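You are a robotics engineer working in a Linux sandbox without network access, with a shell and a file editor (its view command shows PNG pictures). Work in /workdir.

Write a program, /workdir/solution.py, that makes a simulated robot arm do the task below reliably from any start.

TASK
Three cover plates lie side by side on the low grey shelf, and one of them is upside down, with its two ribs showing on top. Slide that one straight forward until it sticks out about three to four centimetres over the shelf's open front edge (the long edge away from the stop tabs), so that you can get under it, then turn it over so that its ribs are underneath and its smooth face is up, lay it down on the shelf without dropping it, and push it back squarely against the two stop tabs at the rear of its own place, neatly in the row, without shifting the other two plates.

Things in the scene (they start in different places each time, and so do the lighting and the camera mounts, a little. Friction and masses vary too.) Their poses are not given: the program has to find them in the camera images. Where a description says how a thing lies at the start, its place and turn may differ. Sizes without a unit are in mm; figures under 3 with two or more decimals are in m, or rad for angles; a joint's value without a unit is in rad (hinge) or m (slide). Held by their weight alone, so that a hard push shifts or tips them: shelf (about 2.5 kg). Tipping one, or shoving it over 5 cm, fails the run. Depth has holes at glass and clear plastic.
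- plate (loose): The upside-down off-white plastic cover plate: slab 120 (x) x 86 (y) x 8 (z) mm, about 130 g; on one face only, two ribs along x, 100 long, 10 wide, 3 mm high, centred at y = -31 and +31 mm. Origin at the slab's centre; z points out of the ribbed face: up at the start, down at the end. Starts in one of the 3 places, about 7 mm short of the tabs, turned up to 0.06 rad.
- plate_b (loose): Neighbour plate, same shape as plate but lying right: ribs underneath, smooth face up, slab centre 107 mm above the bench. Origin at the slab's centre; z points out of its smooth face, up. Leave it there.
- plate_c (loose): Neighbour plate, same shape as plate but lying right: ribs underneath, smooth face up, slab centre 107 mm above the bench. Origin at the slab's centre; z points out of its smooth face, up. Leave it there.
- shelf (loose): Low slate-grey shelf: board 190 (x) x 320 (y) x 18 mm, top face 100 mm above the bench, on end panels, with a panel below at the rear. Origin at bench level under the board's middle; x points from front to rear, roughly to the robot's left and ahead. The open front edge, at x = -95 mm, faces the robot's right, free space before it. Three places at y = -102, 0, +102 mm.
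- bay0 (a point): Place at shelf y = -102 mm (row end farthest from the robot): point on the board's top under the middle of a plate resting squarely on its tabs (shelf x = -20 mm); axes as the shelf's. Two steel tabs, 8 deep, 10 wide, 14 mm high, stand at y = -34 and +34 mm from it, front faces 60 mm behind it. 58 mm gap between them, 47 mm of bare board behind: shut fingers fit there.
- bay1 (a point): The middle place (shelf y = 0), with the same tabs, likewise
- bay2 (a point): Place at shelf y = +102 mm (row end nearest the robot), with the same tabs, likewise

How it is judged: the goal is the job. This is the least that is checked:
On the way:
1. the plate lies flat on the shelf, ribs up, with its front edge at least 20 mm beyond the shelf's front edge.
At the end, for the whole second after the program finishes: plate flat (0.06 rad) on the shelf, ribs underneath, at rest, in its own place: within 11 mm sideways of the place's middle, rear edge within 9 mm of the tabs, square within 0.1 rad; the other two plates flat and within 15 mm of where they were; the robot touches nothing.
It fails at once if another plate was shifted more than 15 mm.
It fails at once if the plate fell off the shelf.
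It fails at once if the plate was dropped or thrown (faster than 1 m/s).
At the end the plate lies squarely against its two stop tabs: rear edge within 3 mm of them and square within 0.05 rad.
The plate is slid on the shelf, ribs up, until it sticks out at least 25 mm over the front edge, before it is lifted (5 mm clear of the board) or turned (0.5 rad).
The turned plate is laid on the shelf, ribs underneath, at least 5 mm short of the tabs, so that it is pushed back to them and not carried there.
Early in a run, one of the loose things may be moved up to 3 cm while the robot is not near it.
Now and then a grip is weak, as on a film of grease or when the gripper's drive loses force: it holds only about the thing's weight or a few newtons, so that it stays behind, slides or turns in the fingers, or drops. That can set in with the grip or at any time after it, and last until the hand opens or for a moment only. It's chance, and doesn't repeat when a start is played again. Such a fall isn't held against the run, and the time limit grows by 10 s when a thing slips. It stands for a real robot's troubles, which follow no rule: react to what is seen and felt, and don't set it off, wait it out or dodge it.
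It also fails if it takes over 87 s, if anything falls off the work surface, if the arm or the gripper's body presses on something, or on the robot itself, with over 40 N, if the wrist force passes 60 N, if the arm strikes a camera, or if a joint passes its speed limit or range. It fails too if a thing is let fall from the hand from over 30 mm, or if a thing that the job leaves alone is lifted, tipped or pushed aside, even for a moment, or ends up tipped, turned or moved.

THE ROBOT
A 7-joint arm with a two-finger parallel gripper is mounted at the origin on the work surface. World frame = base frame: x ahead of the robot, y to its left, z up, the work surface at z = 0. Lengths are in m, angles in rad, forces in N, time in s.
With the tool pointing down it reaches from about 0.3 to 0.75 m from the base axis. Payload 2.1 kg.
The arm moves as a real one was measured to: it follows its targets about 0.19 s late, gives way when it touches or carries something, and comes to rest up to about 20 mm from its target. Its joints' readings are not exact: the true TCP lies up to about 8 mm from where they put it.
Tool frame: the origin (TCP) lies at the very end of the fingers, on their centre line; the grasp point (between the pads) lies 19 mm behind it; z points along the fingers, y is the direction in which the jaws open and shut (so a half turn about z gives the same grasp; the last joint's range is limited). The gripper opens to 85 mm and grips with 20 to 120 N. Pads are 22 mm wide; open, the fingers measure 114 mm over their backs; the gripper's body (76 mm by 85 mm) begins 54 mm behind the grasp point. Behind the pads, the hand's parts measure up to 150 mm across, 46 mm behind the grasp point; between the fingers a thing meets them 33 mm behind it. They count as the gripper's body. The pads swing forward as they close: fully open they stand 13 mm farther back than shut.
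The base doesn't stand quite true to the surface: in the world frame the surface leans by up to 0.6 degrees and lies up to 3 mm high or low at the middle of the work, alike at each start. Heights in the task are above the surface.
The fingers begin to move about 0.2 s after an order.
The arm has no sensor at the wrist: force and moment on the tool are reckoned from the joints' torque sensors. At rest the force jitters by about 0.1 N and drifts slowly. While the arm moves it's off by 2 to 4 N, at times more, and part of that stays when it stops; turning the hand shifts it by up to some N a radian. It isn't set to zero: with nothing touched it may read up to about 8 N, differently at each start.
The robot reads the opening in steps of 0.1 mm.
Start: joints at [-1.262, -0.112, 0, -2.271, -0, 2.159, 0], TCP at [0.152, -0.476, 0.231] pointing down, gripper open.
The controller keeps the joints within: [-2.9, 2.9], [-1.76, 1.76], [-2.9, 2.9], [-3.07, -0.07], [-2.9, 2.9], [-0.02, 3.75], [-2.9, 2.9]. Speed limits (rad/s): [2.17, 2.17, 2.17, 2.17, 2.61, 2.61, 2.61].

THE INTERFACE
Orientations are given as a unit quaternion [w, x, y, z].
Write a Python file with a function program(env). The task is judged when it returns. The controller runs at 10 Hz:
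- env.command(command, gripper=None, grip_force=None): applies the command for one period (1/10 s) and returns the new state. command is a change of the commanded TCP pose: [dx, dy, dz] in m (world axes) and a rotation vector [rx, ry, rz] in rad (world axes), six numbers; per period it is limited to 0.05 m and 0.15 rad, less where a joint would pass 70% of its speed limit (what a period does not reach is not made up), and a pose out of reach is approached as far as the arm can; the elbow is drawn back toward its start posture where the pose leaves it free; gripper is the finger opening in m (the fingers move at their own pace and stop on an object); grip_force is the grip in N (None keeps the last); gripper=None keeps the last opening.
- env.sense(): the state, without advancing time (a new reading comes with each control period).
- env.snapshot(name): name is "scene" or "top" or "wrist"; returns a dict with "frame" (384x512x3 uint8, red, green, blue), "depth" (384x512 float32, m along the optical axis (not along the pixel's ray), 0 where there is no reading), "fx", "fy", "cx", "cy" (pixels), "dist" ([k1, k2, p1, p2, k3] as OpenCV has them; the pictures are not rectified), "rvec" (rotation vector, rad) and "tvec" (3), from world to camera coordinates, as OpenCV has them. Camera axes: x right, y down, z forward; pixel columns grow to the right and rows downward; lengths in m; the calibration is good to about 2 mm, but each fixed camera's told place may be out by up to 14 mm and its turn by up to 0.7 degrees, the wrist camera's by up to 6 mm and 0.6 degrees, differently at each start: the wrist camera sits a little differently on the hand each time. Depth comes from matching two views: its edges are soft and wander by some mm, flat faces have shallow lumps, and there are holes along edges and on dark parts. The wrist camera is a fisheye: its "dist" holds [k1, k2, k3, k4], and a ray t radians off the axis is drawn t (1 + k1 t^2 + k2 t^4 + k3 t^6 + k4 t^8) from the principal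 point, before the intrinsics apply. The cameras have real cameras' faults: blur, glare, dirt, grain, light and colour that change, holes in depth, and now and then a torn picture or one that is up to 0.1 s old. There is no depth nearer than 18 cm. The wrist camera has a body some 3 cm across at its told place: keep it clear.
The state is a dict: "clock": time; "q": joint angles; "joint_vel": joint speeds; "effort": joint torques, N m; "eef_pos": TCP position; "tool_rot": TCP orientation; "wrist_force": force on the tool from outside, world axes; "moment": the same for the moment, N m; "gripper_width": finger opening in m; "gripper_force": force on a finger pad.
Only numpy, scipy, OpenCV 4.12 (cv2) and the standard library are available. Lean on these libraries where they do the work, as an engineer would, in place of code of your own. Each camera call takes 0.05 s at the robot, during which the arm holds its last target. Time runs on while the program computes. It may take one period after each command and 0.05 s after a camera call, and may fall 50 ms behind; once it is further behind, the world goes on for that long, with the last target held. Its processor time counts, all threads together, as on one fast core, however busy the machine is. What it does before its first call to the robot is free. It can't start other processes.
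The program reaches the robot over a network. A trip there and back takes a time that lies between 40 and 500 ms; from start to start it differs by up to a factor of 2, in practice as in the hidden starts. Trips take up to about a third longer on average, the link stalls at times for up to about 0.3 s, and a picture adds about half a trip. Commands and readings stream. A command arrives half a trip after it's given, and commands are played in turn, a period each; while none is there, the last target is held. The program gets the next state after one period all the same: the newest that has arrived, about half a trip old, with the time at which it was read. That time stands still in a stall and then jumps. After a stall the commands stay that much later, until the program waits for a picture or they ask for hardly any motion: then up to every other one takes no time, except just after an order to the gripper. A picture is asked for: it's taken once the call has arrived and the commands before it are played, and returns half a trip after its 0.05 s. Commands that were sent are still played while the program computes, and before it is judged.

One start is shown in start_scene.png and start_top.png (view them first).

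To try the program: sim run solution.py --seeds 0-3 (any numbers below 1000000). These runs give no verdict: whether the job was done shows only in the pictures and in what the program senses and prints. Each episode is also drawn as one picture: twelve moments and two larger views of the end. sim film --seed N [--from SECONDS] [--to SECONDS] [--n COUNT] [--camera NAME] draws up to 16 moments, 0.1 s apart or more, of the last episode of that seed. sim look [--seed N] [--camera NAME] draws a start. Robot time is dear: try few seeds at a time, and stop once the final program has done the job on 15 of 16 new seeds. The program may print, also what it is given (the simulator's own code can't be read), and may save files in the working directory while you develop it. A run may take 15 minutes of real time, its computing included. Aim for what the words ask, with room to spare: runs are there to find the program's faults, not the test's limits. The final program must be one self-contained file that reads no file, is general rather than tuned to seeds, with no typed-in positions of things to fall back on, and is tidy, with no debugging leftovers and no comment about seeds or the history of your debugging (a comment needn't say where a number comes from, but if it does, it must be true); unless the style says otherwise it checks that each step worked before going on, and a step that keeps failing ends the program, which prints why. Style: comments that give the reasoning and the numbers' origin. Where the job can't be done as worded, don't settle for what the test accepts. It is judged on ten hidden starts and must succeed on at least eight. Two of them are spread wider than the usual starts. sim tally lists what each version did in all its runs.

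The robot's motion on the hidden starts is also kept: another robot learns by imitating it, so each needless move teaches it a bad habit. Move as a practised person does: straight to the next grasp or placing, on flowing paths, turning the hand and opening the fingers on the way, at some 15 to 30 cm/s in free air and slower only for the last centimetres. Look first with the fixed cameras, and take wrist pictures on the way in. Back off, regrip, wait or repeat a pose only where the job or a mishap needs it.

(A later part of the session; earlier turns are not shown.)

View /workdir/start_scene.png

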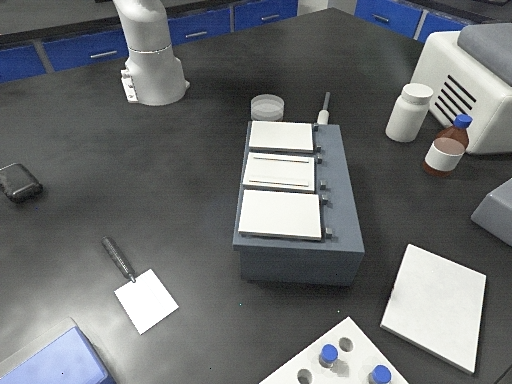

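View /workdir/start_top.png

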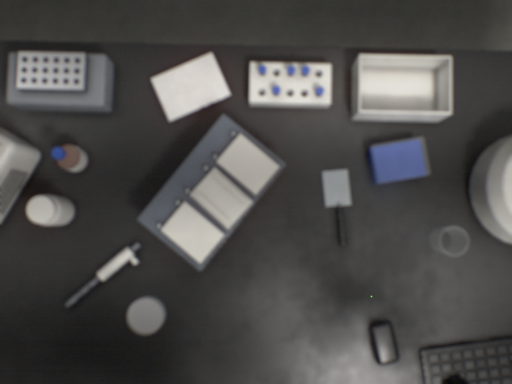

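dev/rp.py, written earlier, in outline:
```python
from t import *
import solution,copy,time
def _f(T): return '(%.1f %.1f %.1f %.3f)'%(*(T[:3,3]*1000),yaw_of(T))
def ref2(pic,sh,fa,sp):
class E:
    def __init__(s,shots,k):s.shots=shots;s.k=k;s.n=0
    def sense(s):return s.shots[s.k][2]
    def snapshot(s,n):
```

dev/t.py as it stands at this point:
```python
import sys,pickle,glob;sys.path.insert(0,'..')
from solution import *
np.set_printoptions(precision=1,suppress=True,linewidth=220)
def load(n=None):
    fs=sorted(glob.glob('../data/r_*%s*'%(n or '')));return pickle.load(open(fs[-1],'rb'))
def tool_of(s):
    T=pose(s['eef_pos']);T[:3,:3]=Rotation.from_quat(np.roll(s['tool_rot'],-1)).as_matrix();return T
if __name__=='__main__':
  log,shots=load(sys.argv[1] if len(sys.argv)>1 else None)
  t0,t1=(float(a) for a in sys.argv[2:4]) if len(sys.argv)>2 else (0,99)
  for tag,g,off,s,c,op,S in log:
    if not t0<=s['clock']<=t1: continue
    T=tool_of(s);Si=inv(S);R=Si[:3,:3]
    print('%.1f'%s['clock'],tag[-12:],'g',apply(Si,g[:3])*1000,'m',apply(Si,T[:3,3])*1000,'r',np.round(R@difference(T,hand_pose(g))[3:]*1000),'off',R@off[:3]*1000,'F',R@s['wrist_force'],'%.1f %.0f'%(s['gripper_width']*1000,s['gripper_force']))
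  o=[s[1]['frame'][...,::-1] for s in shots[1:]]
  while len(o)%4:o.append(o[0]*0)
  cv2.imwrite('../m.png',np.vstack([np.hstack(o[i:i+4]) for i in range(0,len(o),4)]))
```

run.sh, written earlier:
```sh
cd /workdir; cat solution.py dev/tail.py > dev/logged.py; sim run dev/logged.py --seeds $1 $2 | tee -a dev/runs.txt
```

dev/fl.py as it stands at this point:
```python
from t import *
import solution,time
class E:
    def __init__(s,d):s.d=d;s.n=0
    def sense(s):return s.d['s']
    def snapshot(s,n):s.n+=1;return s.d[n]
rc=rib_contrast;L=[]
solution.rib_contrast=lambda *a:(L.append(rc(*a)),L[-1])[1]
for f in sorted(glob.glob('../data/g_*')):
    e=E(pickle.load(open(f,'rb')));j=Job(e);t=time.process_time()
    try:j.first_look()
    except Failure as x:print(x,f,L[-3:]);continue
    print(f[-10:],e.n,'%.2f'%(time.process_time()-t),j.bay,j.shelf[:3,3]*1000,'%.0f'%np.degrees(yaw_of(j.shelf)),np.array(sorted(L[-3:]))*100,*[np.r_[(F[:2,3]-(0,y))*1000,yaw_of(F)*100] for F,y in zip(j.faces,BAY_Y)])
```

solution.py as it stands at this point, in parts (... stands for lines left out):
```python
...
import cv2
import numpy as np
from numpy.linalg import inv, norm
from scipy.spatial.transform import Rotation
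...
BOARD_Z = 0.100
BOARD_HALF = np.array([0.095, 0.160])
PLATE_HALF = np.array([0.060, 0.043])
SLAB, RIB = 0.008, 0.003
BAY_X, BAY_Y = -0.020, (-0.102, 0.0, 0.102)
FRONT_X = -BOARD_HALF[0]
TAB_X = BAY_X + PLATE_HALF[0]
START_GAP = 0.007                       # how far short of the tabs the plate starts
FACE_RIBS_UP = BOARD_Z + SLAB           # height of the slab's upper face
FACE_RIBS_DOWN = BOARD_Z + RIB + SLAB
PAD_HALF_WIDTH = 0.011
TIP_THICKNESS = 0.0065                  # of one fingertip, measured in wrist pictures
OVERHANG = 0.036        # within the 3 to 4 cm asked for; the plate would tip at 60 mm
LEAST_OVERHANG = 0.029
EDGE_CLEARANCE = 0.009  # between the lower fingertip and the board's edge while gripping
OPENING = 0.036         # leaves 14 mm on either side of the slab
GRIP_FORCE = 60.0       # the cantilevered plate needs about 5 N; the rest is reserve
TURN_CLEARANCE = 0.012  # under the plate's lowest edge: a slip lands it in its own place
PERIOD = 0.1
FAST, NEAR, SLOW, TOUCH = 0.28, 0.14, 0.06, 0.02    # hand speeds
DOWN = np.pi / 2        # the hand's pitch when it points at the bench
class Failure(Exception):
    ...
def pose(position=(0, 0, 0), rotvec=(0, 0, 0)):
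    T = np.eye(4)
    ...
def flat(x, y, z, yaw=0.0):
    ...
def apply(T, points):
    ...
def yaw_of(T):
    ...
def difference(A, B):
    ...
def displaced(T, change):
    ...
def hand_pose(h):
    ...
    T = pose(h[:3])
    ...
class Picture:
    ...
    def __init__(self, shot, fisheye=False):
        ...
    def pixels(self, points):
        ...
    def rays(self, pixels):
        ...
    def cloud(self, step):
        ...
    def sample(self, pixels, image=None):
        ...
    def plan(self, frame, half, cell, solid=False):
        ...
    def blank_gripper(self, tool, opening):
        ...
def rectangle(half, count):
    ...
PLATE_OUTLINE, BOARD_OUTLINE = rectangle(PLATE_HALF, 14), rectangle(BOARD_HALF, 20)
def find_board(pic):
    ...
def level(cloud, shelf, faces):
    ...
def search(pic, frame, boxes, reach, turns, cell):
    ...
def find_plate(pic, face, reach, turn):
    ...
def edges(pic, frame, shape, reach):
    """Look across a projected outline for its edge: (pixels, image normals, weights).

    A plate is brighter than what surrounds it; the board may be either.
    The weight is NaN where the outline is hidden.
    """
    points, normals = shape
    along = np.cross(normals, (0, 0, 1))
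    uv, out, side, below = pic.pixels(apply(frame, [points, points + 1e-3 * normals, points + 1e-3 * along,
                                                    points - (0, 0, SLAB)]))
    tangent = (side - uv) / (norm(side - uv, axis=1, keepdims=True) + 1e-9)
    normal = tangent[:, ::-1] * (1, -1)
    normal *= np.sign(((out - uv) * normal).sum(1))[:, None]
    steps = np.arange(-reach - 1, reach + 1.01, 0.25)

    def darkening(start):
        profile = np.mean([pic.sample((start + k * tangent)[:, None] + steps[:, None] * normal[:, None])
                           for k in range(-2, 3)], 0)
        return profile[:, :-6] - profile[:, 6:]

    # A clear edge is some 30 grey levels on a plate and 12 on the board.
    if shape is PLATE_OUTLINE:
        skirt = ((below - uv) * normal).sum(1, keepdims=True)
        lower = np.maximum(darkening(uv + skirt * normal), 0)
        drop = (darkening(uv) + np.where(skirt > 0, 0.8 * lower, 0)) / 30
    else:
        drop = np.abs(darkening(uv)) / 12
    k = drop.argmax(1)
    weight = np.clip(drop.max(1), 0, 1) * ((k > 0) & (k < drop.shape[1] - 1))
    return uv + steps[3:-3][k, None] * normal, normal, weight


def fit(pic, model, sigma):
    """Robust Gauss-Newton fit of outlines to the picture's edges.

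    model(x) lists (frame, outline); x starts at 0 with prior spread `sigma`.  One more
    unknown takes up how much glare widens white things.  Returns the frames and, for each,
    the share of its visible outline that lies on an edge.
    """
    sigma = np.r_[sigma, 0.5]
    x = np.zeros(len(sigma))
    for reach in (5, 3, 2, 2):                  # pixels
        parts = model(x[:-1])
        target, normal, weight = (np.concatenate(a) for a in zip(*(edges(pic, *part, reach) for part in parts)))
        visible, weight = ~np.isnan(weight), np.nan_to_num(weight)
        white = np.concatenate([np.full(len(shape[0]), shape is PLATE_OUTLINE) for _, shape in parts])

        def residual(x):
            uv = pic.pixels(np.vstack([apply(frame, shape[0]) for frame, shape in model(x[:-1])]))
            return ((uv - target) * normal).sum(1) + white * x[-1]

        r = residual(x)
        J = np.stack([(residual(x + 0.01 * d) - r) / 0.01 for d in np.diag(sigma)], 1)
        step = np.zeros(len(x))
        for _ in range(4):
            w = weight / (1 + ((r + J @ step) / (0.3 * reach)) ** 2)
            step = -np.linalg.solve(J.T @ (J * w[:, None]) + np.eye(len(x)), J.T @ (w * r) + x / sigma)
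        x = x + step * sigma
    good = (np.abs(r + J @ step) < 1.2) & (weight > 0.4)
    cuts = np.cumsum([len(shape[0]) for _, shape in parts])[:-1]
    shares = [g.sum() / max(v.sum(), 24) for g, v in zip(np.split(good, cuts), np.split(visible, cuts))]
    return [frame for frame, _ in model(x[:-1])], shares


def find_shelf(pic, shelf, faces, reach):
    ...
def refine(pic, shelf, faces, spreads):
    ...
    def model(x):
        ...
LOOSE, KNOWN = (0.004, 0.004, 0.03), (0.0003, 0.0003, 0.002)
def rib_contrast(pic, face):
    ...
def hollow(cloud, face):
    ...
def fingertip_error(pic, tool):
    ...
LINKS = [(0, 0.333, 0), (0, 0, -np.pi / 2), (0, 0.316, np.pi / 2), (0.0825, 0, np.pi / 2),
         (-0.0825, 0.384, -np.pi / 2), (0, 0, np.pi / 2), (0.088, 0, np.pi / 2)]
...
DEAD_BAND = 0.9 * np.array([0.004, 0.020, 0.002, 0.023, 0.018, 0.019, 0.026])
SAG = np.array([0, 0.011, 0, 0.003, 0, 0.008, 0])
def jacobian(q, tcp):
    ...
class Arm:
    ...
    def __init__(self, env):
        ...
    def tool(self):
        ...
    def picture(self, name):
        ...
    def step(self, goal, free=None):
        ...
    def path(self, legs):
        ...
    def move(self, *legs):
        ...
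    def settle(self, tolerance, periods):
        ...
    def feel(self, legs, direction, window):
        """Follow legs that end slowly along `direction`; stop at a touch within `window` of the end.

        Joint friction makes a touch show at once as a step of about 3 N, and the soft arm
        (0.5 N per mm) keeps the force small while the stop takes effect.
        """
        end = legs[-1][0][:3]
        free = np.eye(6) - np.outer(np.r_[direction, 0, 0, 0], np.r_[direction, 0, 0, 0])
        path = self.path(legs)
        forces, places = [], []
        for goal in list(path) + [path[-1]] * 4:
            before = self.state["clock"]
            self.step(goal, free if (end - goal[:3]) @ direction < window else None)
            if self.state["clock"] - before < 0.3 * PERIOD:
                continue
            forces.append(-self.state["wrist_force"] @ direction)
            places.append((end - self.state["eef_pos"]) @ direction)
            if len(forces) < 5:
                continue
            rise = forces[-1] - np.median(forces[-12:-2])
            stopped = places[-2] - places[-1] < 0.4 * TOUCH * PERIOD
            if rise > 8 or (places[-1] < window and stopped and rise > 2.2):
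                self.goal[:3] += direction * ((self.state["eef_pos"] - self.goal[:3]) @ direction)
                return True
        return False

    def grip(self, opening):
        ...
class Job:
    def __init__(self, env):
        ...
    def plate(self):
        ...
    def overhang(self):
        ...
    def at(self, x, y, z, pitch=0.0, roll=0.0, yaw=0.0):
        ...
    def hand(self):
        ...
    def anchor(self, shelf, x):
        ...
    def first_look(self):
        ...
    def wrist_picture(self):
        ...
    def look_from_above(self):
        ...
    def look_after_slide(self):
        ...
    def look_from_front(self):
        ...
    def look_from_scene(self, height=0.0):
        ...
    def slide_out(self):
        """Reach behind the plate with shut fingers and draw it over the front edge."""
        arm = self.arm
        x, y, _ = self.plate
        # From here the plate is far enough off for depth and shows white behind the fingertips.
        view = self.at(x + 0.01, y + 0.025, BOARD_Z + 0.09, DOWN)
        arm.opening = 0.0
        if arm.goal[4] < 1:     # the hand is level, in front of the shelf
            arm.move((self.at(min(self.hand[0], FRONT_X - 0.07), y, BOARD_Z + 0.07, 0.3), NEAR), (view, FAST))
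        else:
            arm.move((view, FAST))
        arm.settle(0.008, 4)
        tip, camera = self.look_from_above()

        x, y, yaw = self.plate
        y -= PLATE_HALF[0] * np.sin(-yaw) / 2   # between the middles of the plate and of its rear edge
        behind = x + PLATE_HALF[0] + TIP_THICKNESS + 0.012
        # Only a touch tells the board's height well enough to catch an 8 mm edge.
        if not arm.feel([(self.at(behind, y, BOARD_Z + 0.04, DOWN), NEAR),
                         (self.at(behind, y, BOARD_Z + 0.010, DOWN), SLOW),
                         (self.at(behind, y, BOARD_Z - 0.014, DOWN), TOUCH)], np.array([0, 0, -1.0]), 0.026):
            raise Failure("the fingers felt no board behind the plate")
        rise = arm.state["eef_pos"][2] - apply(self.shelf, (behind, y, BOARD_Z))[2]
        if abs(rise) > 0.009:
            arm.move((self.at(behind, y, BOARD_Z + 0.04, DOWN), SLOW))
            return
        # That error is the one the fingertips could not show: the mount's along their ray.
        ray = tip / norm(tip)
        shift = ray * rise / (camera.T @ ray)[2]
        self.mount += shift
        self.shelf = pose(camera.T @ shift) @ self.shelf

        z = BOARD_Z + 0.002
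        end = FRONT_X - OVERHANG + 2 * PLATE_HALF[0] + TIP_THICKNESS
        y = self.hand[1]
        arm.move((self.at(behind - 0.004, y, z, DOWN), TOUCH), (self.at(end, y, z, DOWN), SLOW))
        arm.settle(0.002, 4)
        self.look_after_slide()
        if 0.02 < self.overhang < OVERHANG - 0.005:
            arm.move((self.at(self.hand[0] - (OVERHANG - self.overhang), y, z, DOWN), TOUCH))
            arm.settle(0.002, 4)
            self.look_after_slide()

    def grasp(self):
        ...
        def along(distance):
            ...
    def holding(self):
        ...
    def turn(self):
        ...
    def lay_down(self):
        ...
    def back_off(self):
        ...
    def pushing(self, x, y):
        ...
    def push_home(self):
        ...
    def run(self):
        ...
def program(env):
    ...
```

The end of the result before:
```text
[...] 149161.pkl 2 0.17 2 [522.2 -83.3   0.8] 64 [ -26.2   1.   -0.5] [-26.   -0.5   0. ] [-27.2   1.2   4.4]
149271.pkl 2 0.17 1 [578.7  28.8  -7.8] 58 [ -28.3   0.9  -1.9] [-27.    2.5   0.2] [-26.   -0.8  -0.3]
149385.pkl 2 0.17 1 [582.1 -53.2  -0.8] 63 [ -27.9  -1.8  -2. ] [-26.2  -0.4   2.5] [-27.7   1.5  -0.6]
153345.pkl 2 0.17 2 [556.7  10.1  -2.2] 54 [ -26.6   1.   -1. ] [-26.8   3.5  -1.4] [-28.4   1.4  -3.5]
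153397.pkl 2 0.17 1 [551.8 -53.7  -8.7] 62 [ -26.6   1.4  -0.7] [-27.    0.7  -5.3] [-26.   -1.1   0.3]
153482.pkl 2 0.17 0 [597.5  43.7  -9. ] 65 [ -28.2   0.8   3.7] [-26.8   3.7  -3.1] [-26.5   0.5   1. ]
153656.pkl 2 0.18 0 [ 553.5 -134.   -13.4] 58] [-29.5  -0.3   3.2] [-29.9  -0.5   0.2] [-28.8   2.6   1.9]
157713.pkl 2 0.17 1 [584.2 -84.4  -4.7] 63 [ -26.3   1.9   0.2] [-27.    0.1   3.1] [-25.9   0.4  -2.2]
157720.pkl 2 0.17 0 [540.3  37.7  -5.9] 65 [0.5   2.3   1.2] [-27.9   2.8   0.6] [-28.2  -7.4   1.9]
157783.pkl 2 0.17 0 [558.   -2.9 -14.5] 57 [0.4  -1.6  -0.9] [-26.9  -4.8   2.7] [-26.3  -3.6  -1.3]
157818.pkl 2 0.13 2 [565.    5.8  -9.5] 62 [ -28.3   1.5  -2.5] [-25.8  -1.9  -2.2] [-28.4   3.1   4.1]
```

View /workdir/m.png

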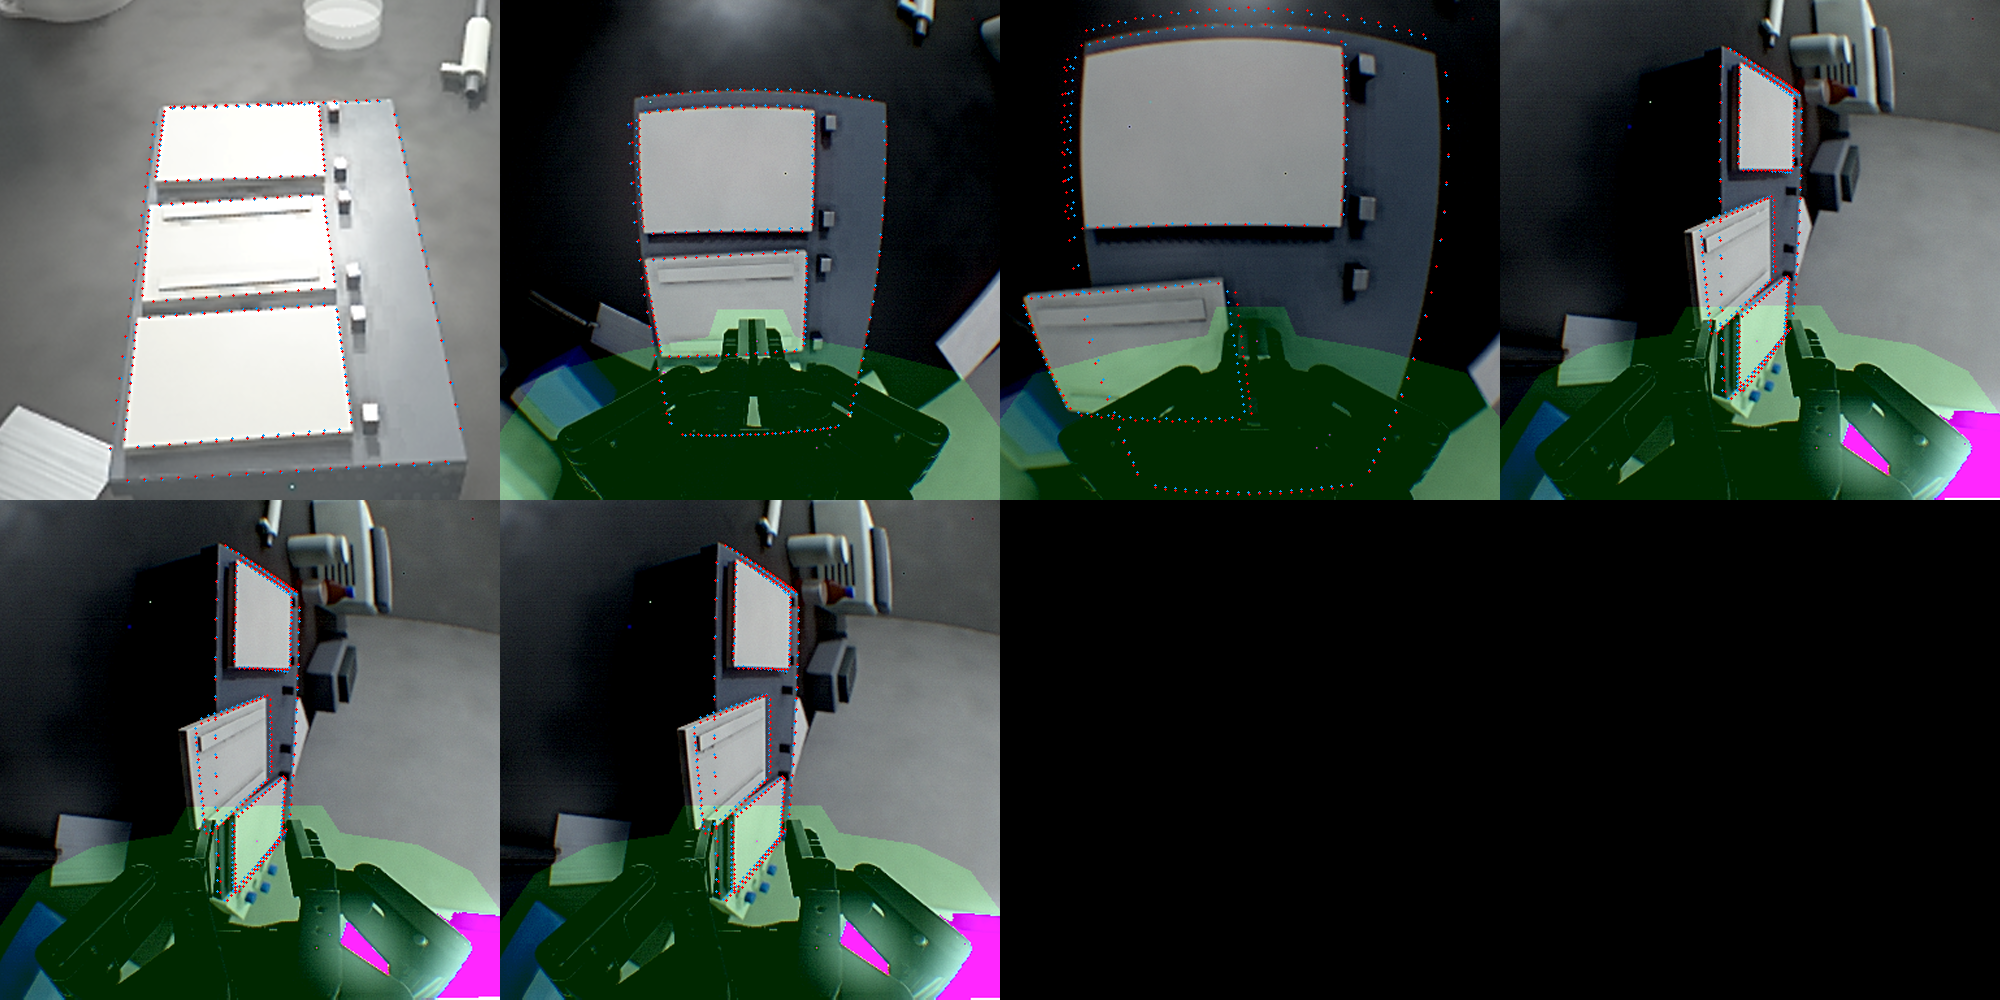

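```bash
cd /workdir; sed -i 's/self.mount += shift/self.mount -= shift/; s/side = \[(finger, 0.006).*/side = [(finger, 0.005), (finger + 0.002, -0.028), (finger + 0.035, -0.046), (0.085, -0.072), (0.085, -0.130)]/' solution.py; cd dev; cat > fv.py <<'E'
from rp import *
exec(open('fl.py').read().split('rc=')[0].split('import solution,time')[1])
o=[]
for n in sys.argv[1:]:
    d=pickle.load(open(glob.glob('../data/g_*%s*'%n)[0],'rb'));j=Job(E(d));j.first_look();pic=last['pic'];S,F,_=last['r'];z=4.5
    im=cv2.resize(np.ascontiguousarray(d['scene']['frame'][...,::-1]),None,fx=z,fy=z,interpolation=cv2.INTER_CUBIC)
    for (S_,F_),col in((last['init'],(255,160,0)),((S,F),(0,0,255))):
        for f,shp in[(S_@flat(0,0,.1),BOARD_OUTLINE)]+[(S_@f,PLATE_OUTLINE) for f in F_]:
            for u in (pic.pixels(apply(f,shp[0]))+.5)*z-.5: cv2.circle(im,(int(round(u[0])),int(round(u[1]))),2,col,-1)
    o.append(cv2.getRectSubPix(im,(680,800),tuple((pic.pixels(apply(S,(0,-.03,.1)))*z).round()+.5)))
cv2.imwrite('../m.png',np.hstack(o))
E
python3 fv.py 157720 157783 153656
```

View /workdir/m.png

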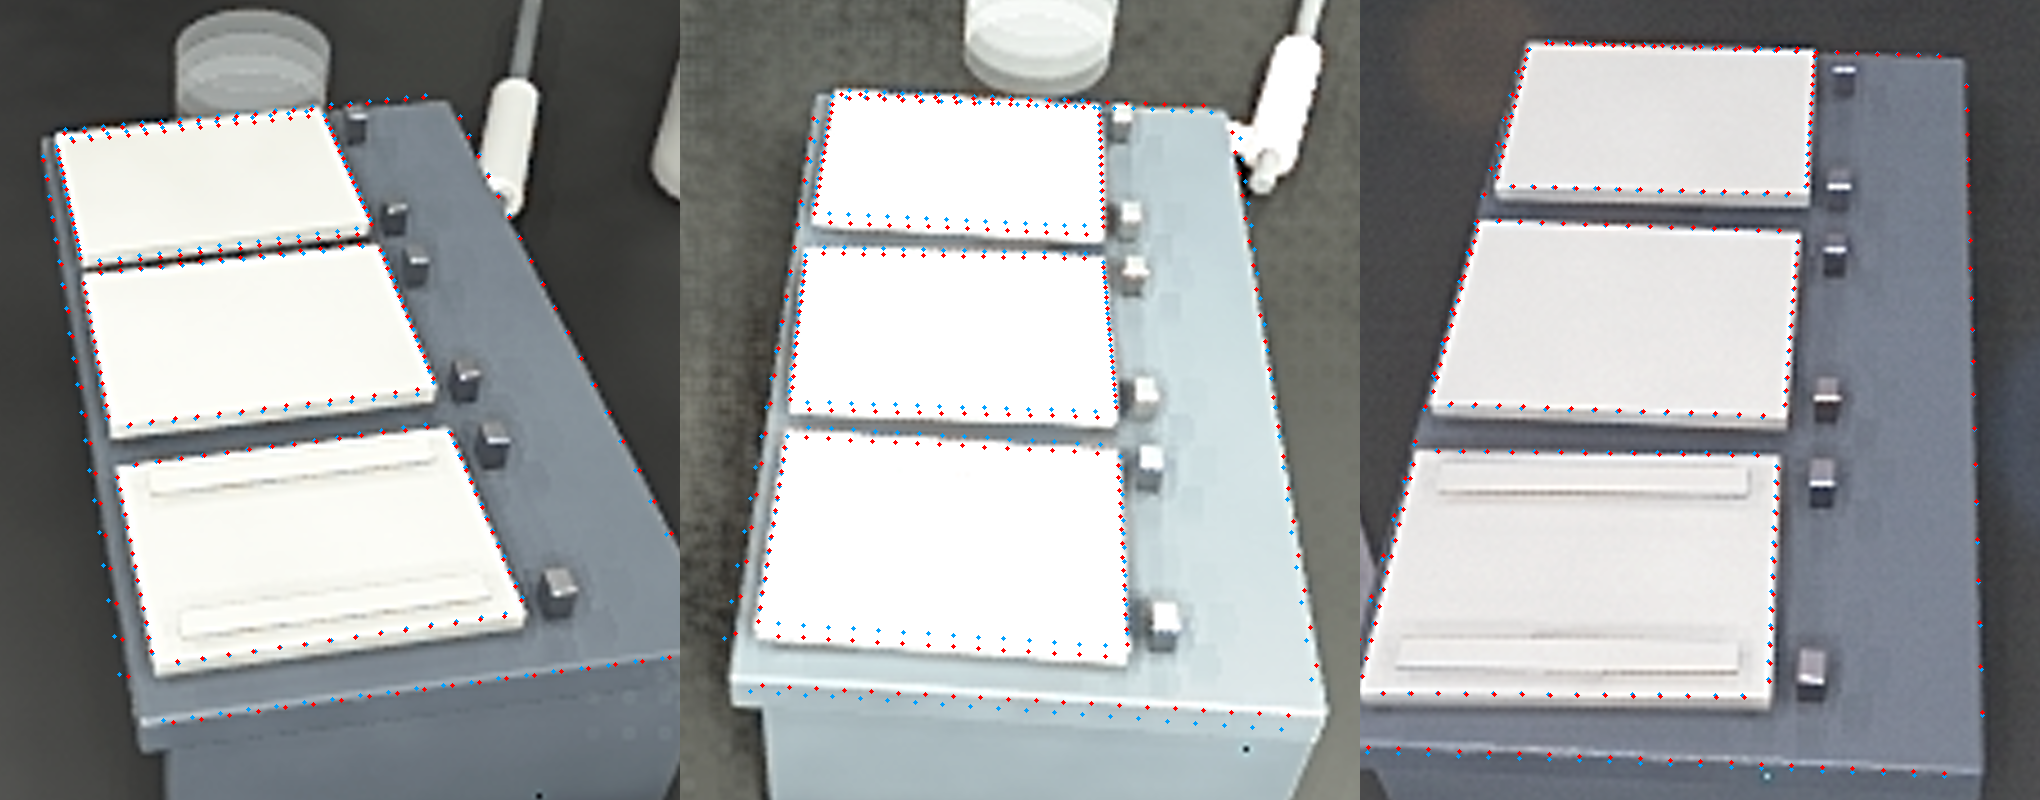

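```bash
cd /workdir; python3 - <<'E'
s=open('solution.py').read()
s=s.replace("""        drop = (darkening(uv) + np.where(skirt > 0, 0.8 * lower, 0)) / 30
""","""        drop = (darkening(uv) + np.where(skirt > 0, 0.8 * lower, 0)) / 30
        # A narrow side face may pass for the top or for the ground: trust that side less.
        trust = np.where((skirt[:, 0] > 1.5) & (skirt[:, 0] < 6), 0.25, 1)
""").replace("""        drop = np.abs(darkening(uv)) / 12
""","""        drop, trust = np.abs(darkening(uv)) / 12, np.ones(len(uv))
""").replace("""normal, normal, weight
""","""normal, normal, weight, trust
""").replace("(pixels, image normals, weights).","(pixels, image normals, clearness, trust).").replace("The weight is NaN","The clearness is NaN")
s=s.replace("target, normal, weight = (np.concatenate(a) for a in zip(*(edges(pic, *part, reach) for part in parts)))","target, normal, weight, trust = map(np.concatenate, zip(*(edges(pic, *part, reach) for part in parts)))")
s=s.replace("w = weight / (1 + ((r + J @ step)","w = trust * weight / (1 + ((r + J @ step)")
open('solution.py','w').write(s)
E
cd dev; cat > cmp.py <<'E'
from t import *
A=[]
for f in sorted(glob.glob('../data/g_*')):
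    d=pickle.load(open(f,'rb'));top=Picture(d['top']);sc=Picture(d['scene']);S=find_board(top);o=[];ev=np.zeros(3);R=[]
    for pic in(sc,top):
        faces=[flat(BAY_X-START_GAP,y,FACE_RIBS_DOWN) for y in BAY_Y]
        s=find_shelf(pic,S,faces,.045)
        fs=[find_plate(pic,s@F,(.033,.012),.1) for F in faces];c=pic.cloud(3)
        ev+=[rib_contrast(pic,F)/.02+hollow(c,F)/.001 for F in fs];R.append((pic,s,fs))
    b=ev.argmax()
    for pic,s,fs in R:
        fs[b]=find_plate(pic,fs[b]@flat(0,0,-RIB),(.006,.006),0)
        _,F,sh=refine(pic,s,[inv(s)@x for x in fs],[LOOSE]*3)
        o.append(np.array([[x[0,3]*1000,(x[1,3]-y)*1000,yaw_of(x)*100] for x,y in zip(F,BAY_Y)]))
    A.append(o);print(f[-10:-4],b,'%.1f'%(ev.max()-np.median(ev)),o[1].T.ravel(),(o[0]-o[1]).T.ravel(),np.array(sh)*100)
A=np.array(A);print(A.mean(0),A.std(0));D=A[:,0]-A[:,1];print(D.std(0),(D-D.mean(1,keepdims=True)).std(0))
E
python3 cmp.py
```

```text
406609 1 21.0 [-27.1 -28.7 -27.5  -1.9  -3.   -0.8   1.9   3.6  -0.1] [ 1.   1.2  1.7  0.3  0.9  1.4  0.1 -0.4 -0.6] [100. 100. 100.]
406619 2 14.6 [-27.  -29.1 -27.9  -1.6  -0.7  -0.3   0.1   2.7  -4.2] [ 1.6  1.6  1.1  0.6  1.5  3.1 -0.2 -0.6  0.4] [100. 100. 100.]
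406745 0 14.3 [-29.7 -28.7 -29.2   1.5   2.2   1.2  -6.2   0.7  -2. ] [ 1.7  1.7  1.7 -1.1 -1.6 -2.5  0.4 -0.5 -0.5] [100. 100. 100.]
407291 0 17.2 [-28.4 -27.1 -26.8   2.1   3.3  -1.3   2.4  -3.6  -2.7] [ 1.7  1.3  1.  -0.8 -1.3 -0.5  0.3  0.   0.3] [100. 100. 100.]
410499 2 15.0 [-28.4 -29.4 -27.7  -1.8  -0.2   0.2  -1.    2.   -3.5] [ 0.7  1.2  1.8  1.2  1.7  2.4 -1.2 -1.2 -0.4] [100. 100. 100.]
410542 1 20.0 [-27.  -29.1 -26.9   0.1  -0.9  -0.1  -1.4  -4.1  -0.2] [ 1.   0.8  0.8 -1.5 -0.8 -0.2 -1.  -0.1 -0.1] [100. 100. 100.]
136401 2 10.9 [-26.9 -28.4 -28.4  -0.3   2.   -1.1  -1.3   0.5   3.3] [ 0.6  0.9  1.3  1.3  1.5  2.6 -0.7 -1.4 -0.9] [100. 100. 100.]
136415 1 21.3 [-30.3 -28.2 -30.    0.5   3.6   2.5  -3.    4.6   1.8] [ 3.2  2.8  1.9 -1.7 -2.  -2.5  0.7  0.3 -0.2] [100. 100. 100.]
136459 1 21.8 [-29.6 -28.8 -26.7   1.9   0.6  -1.8   1.2   0.1   2.1] [ 1.8  1.5  0.7 -0.7 -0.2  1.3  0.3  0.6  0. ] [100. 100. 100.]
136486 0 10.7 [-27.1 -29.5 -27.7   0.9   0.1   0.1  -3.7   0.6   0.8] [ 1.1  1.4  1.5  0.  -0.2 -0.7 -0.6 -0.9 -0.5] [100. 100. 100.]
140601 2 17.4 [-27.3 -29.1 -27.6   0.9   1.9  -0.7   1.6  -0.2  -4.2] [ 1.4  0.5  0.1 -0.3  1.4  1.5  0.   0.4  0.1] [ 98.2 100.  100. ]
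140635 0 18.2 [-29.5 -28.4 -30.1  -0.8   0.8   0.7   0.3  -1.8   0.6] [ 1.7  1.8  1.5 -1.2 -0.9 -0.7 -0.3 -0.7  0.1] [100. 100. 100.]
140699 1 14.2 [-27.4 -29.3 -30.    1.6  -2.   -1.1  -0.2  -4.4   0.4] [ 1.6  1.9  1.8  0.4  1.3  1.3 -0.3 -1.  -0.2] [100. 100. 100.]
140716 1 20.6 [-27.  -29.7 -29.6   2.1   2.8  -0.1   2.   -6.2  -0.7] [ 1.7  1.8  1.7 -0.8 -1.  -0.3 -0.7  0.1  0.4] [100. 100. 100.]
144765 0 8.5 [-27.6 -27.  -26.8   1.    0.8   0.8   2.2   0.2  -3.2] [ 1.9  1.   0.1  0.  -0.3 -0.8  1.  -0.1  1.4] [100. 100. 100.]
144786 0 9.1 [-28.1 -28.7 -29.1  -1.6  -1.1   1.4  -4.7   1.6   2.5] [ 1.4  1.4  1.6  1.5  0.7 -0.4 -0.2  0.   0.1] [100. 100. 100.]
144792 0 8.9 [-26.8 -26.3 -28.6  -1.    2.1   1.3  -0.6  -2.3  -0.9] [-0.3 -0.2  0.2  3.6 -2.1 -2.  -0.4 -0.4 -0.2] [100. 100. 100.]
144905 2 11.4 [-30.4 -30.3 -30.5  -1.8  -3.9  -1.6   0.2  -1.4  -2.2] [ 2.4  3.2  3.8  2.4  2.9  3.4 -1.  -0.7 -0.3] [100. 100. 100.]
149113 2 14.9 [-27.3 -28.3 -27.4   0.1   2.2  -1.7   1.1   0.9  -4.2] [ 1.3  1.2  1.3  0.9  1.8  2.7 -0.1  0.2 -0.2] [100. 100. 100.]
149161 2 13.7 [-27.6 -27.6 -28.8   0.   -2.4  -1.5   0.    0.5   3.7] [ 1.3  1.5  1.6  1.   1.7  3.2 -0.6 -0.4  0.5] [100. 100. 100.]
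149271 1 19.1 [-29.1 -27.5 -26.6   0.9   2.5  -1.5  -1.4   0.4   0.3] [ 0.8  0.5  0.7  0.  -0.   0.5 -0.5 -0.  -0.5] [100. 100. 100.]
149385 1 17.9 [-30.  -27.6 -29.   -1.4  -0.7   1.   -2.4   2.1  -0.8] [ 2.1  1.3  1.1 -0.3  0.3  0.3  0.3  0.6  0.3] [100. 100. 100.]
153345 2 13.4 [-27.1 -27.6 -29.8  -0.3   1.6  -1.4  -0.1  -0.7  -3.2] [ 0.4  0.8  1.4  1.3  1.6  3.6 -1.  -0.9 -0.3] [100. 100. 100.]
153397 1 21.8 [-28.1 -28.7 -27.7   1.3   0.2  -2.   -0.3  -4.6   0.3] [ 1.5  1.7  1.6  0.1  0.5  0.9 -0.4 -0.8  0.1] [100. 100. 100.]
153482 0 14.5 [-28.5 -27.6 -27.3  -0.    2.9  -0.9   5.1  -2.1   2.4] [ 0.3  0.7  0.8  0.9  0.8  1.4 -1.3 -1.  -1.3] [100. 100. 100.]
153656 0 8.4 [-30.5 -30.5 -29.1  -1.   -1.4   1.7   2.8   0.1   1.9] [0.8 0.4 0.2 0.5 0.7 0.3 0.6 0.1 0. ] [100. 100. 100.]
157713 1 18.0 [-27.8 -28.6 -28.    1.8  -0.3  -0.3   0.6   3.7  -1.3] [ 1.5  1.6  2.1  0.2  0.4  0.7 -0.4 -0.3 -0.8] [100. 100. 100.]
157720 0 6.7 [-28.9 -29.  -29.1   1.9   3.4   0.8   0.6   0.5   1.5] [ 1.5  1.1  0.8  0.  -1.  -1.7  0.5  0.1  0.5] [100. 100. 100.]
157783 0 2.2 [-27.8 -28.  -26.8  -0.3  -2.1   1.2  -0.7   1.8  -2. ] [ 1.5  1.1  1.   1.   0.5 -0.4 -0.4  0.5  0.3] [100. 100. 100.]
157818 2 16.8 [-29.9 -27.3 -30.6   1.5  -3.1   1.4  -1.8  -1.6   4.9] [ 1.6  1.5  2.2  0.1  1.   1.8 -0.7 -0.6 -0.8] [100. 100. 100.]
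[[[-26.9   0.5  -0.5]
  [-27.2   0.7  -0.5]
  [-27.1   0.5  -0.4]]

 [[-28.3   0.2  -0.2]
  [-28.5   0.4  -0.2]
  [-28.4  -0.1  -0.3]]] [[[1.1 1.2 2.3]
  [0.9 1.7 2.7]
  [1.  1.3 2.4]]

 [[1.2 1.3 2.3]
  [1.  2.1 2.6]
  [1.2 1.2 2.5]]]
[[0.7 1.1 0.6]
 [0.6 1.2 0.5]
 [0.7 1.7 0.5]] [[0.4 0.9 0.3]
 [0.1 0.4 0.3]
 [0.4 0.7 0.3]]
```

```bash
cd /workdir; python3 - <<'E'
s=open('solution.py').read()
s=s.replace("""            if rise > 8 or (places[-1] < window and stopped and rise > 2.2):
""","""            if rise > 15 or (places[-1] < window and stopped and rise > 2.2):
""").replace("BOARD_Z + 0.010, DOWN), SLOW","BOARD_Z + 0.012, DOWN), SLOW")
open('solution.py','w').write(s)
E
sh dev/run.sh 1-2
```

```text
seed 1: ran (26.19 s, 0.41 s of it while the program computed)
  peaks (forces smoothed over 0.04 s; joint_speed as a share of its limit): {'wrist_N': 14.4, 'joint_speed': 0.49}
  printed:
    0.4 first_look bay 1 S (572.4 -105.5 -7.8 0.989) P (-27.4 -2.2 108.0 0.033) up [1. 1. 1.] 
    3.4 look_from_above bay 1 S (574.2 -111.5 -0.3 0.999) P (-27.7 -2.3 108.0 0.033) up [1. 1.] [-0.3  2.9 -0.5]
    5.1    feel True [ 46.1   4.4 103.4] w 0.0 f 4.4
    7.3 look_after_slide bay 1 S (572.4 -110.5 3.0 0.999) P (-75.5 -3.5 108.0 0.006) up [0.83 1.  ] [-0.2  3.8  3.4]
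    9.9 look_from_front bay 1 S (560.5 -106.8 -7.6 0.995) P (-75.5 -3.5 108.0 0.006) up [0.62 0.96 1.  ] 
    12.9    grip None [-110.1   -5.2  105.8] w 6.7 f 58.9
    16.8 look_from_scene bay 1 S (560.5 -106.8 -7.6 0.995) P (-77.8 2.0 118.6 -0.085) dn [0.95 1.   1.  ] 
    17.9    feel True [-104.5   -5.6  109.9] w 6.7 f 58.9
    18.5    grip None [-107.5   -5.4  110.5] w 36.0 f 0.0
    20.8 look_from_scene bay 1 S (560.5 -106.8 -7.6 0.995) P (-76.4 3.9 111.0 0.003) dn [1. 1. 1.] 
    23.7    feel False [-69.6  -0.8 118.1] w 36.0 f 0.5
    24.8 look_from_scene bay 1 S (560.5 -106.8 -7.6 0.995) P (-19.3 6.6 111.0 0.001) dn [1.   0.93 1.  ] 
    The plate lies ribs down against its tabs.
    /workdir/data/r_219493_514.pkl
seed 2: ran (25.98 s, 0.32 s of it while the program computed)
  peaks (forces smoothed over 0.04 s; joint_speed as a share of its limit): {'wrist_N': 18.2, 'joint_speed': 0.52}
  printed:
    0.5 first_look bay 0 S (506.3 9.5 -7.4 0.931) P (-28.3 -101.5 108.0 -0.057) up [1. 1. 1.] 
    3.5 look_from_above bay 0 S (518.7 -7.9 -1.7 0.939) P (-28.3 -101.9 108.0 -0.057) up [1. 1. 1.] [ 3.2  3.8 -0.8]
    5.2    feel True [ 46.6 -99.  102.9] w 0.0 f 43.7
    7.4 look_after_slide bay 0 S (517.1 -6.9 1.2 0.939) P (-75.9 -97.6 108.0 -0.078) up [1. 1.] [3.4 4.6 2.5]
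    10.1 look_from_front bay 0 S (506.3 -0.0 -7.6 0.949) P (-75.9 -97.6 108.0 -0.078) up [1.   0.79 0.82] 
    13.1    grip None [-109.6  -98.6  107.2] w 6.8 f 61.5
    17.1 look_from_scene bay 0 S (506.3 -0.0 -7.6 0.949) P (-72.0 -103.2 119.7 -0.069) dn [0.95 1.   1.  ] 
    18.2    feel True [-103.  -102.8  110.3] w 6.8 f 61.5
    18.8    grip None [-106.7 -100.   108.7] w 35.8 f 0.0
    21.1 look_from_scene bay 0 S (506.3 -0.0 -7.6 0.949) P (-73.4 -101.4 111.0 -0.010) dn [1. 1. 1.] 
    23.5    feel True [ -74.7 -105.7  118.1] w 36.0 f 2.8
    24.5 look_from_scene bay 0 S (506.3 -0.0 -7.6 0.949) P (-20.7 -95.3 111.0 -0.019) dn [1. 1. 1.] 
    The plate lies ribs down against its tabs.
    /workdir/data/r_219493_130.pkl
seed 1 drawn, picture: /workdir/pics/film_34_1.png
seed 2 drawn, picture: /workdir/pics/film_34_2.png
2 run
```

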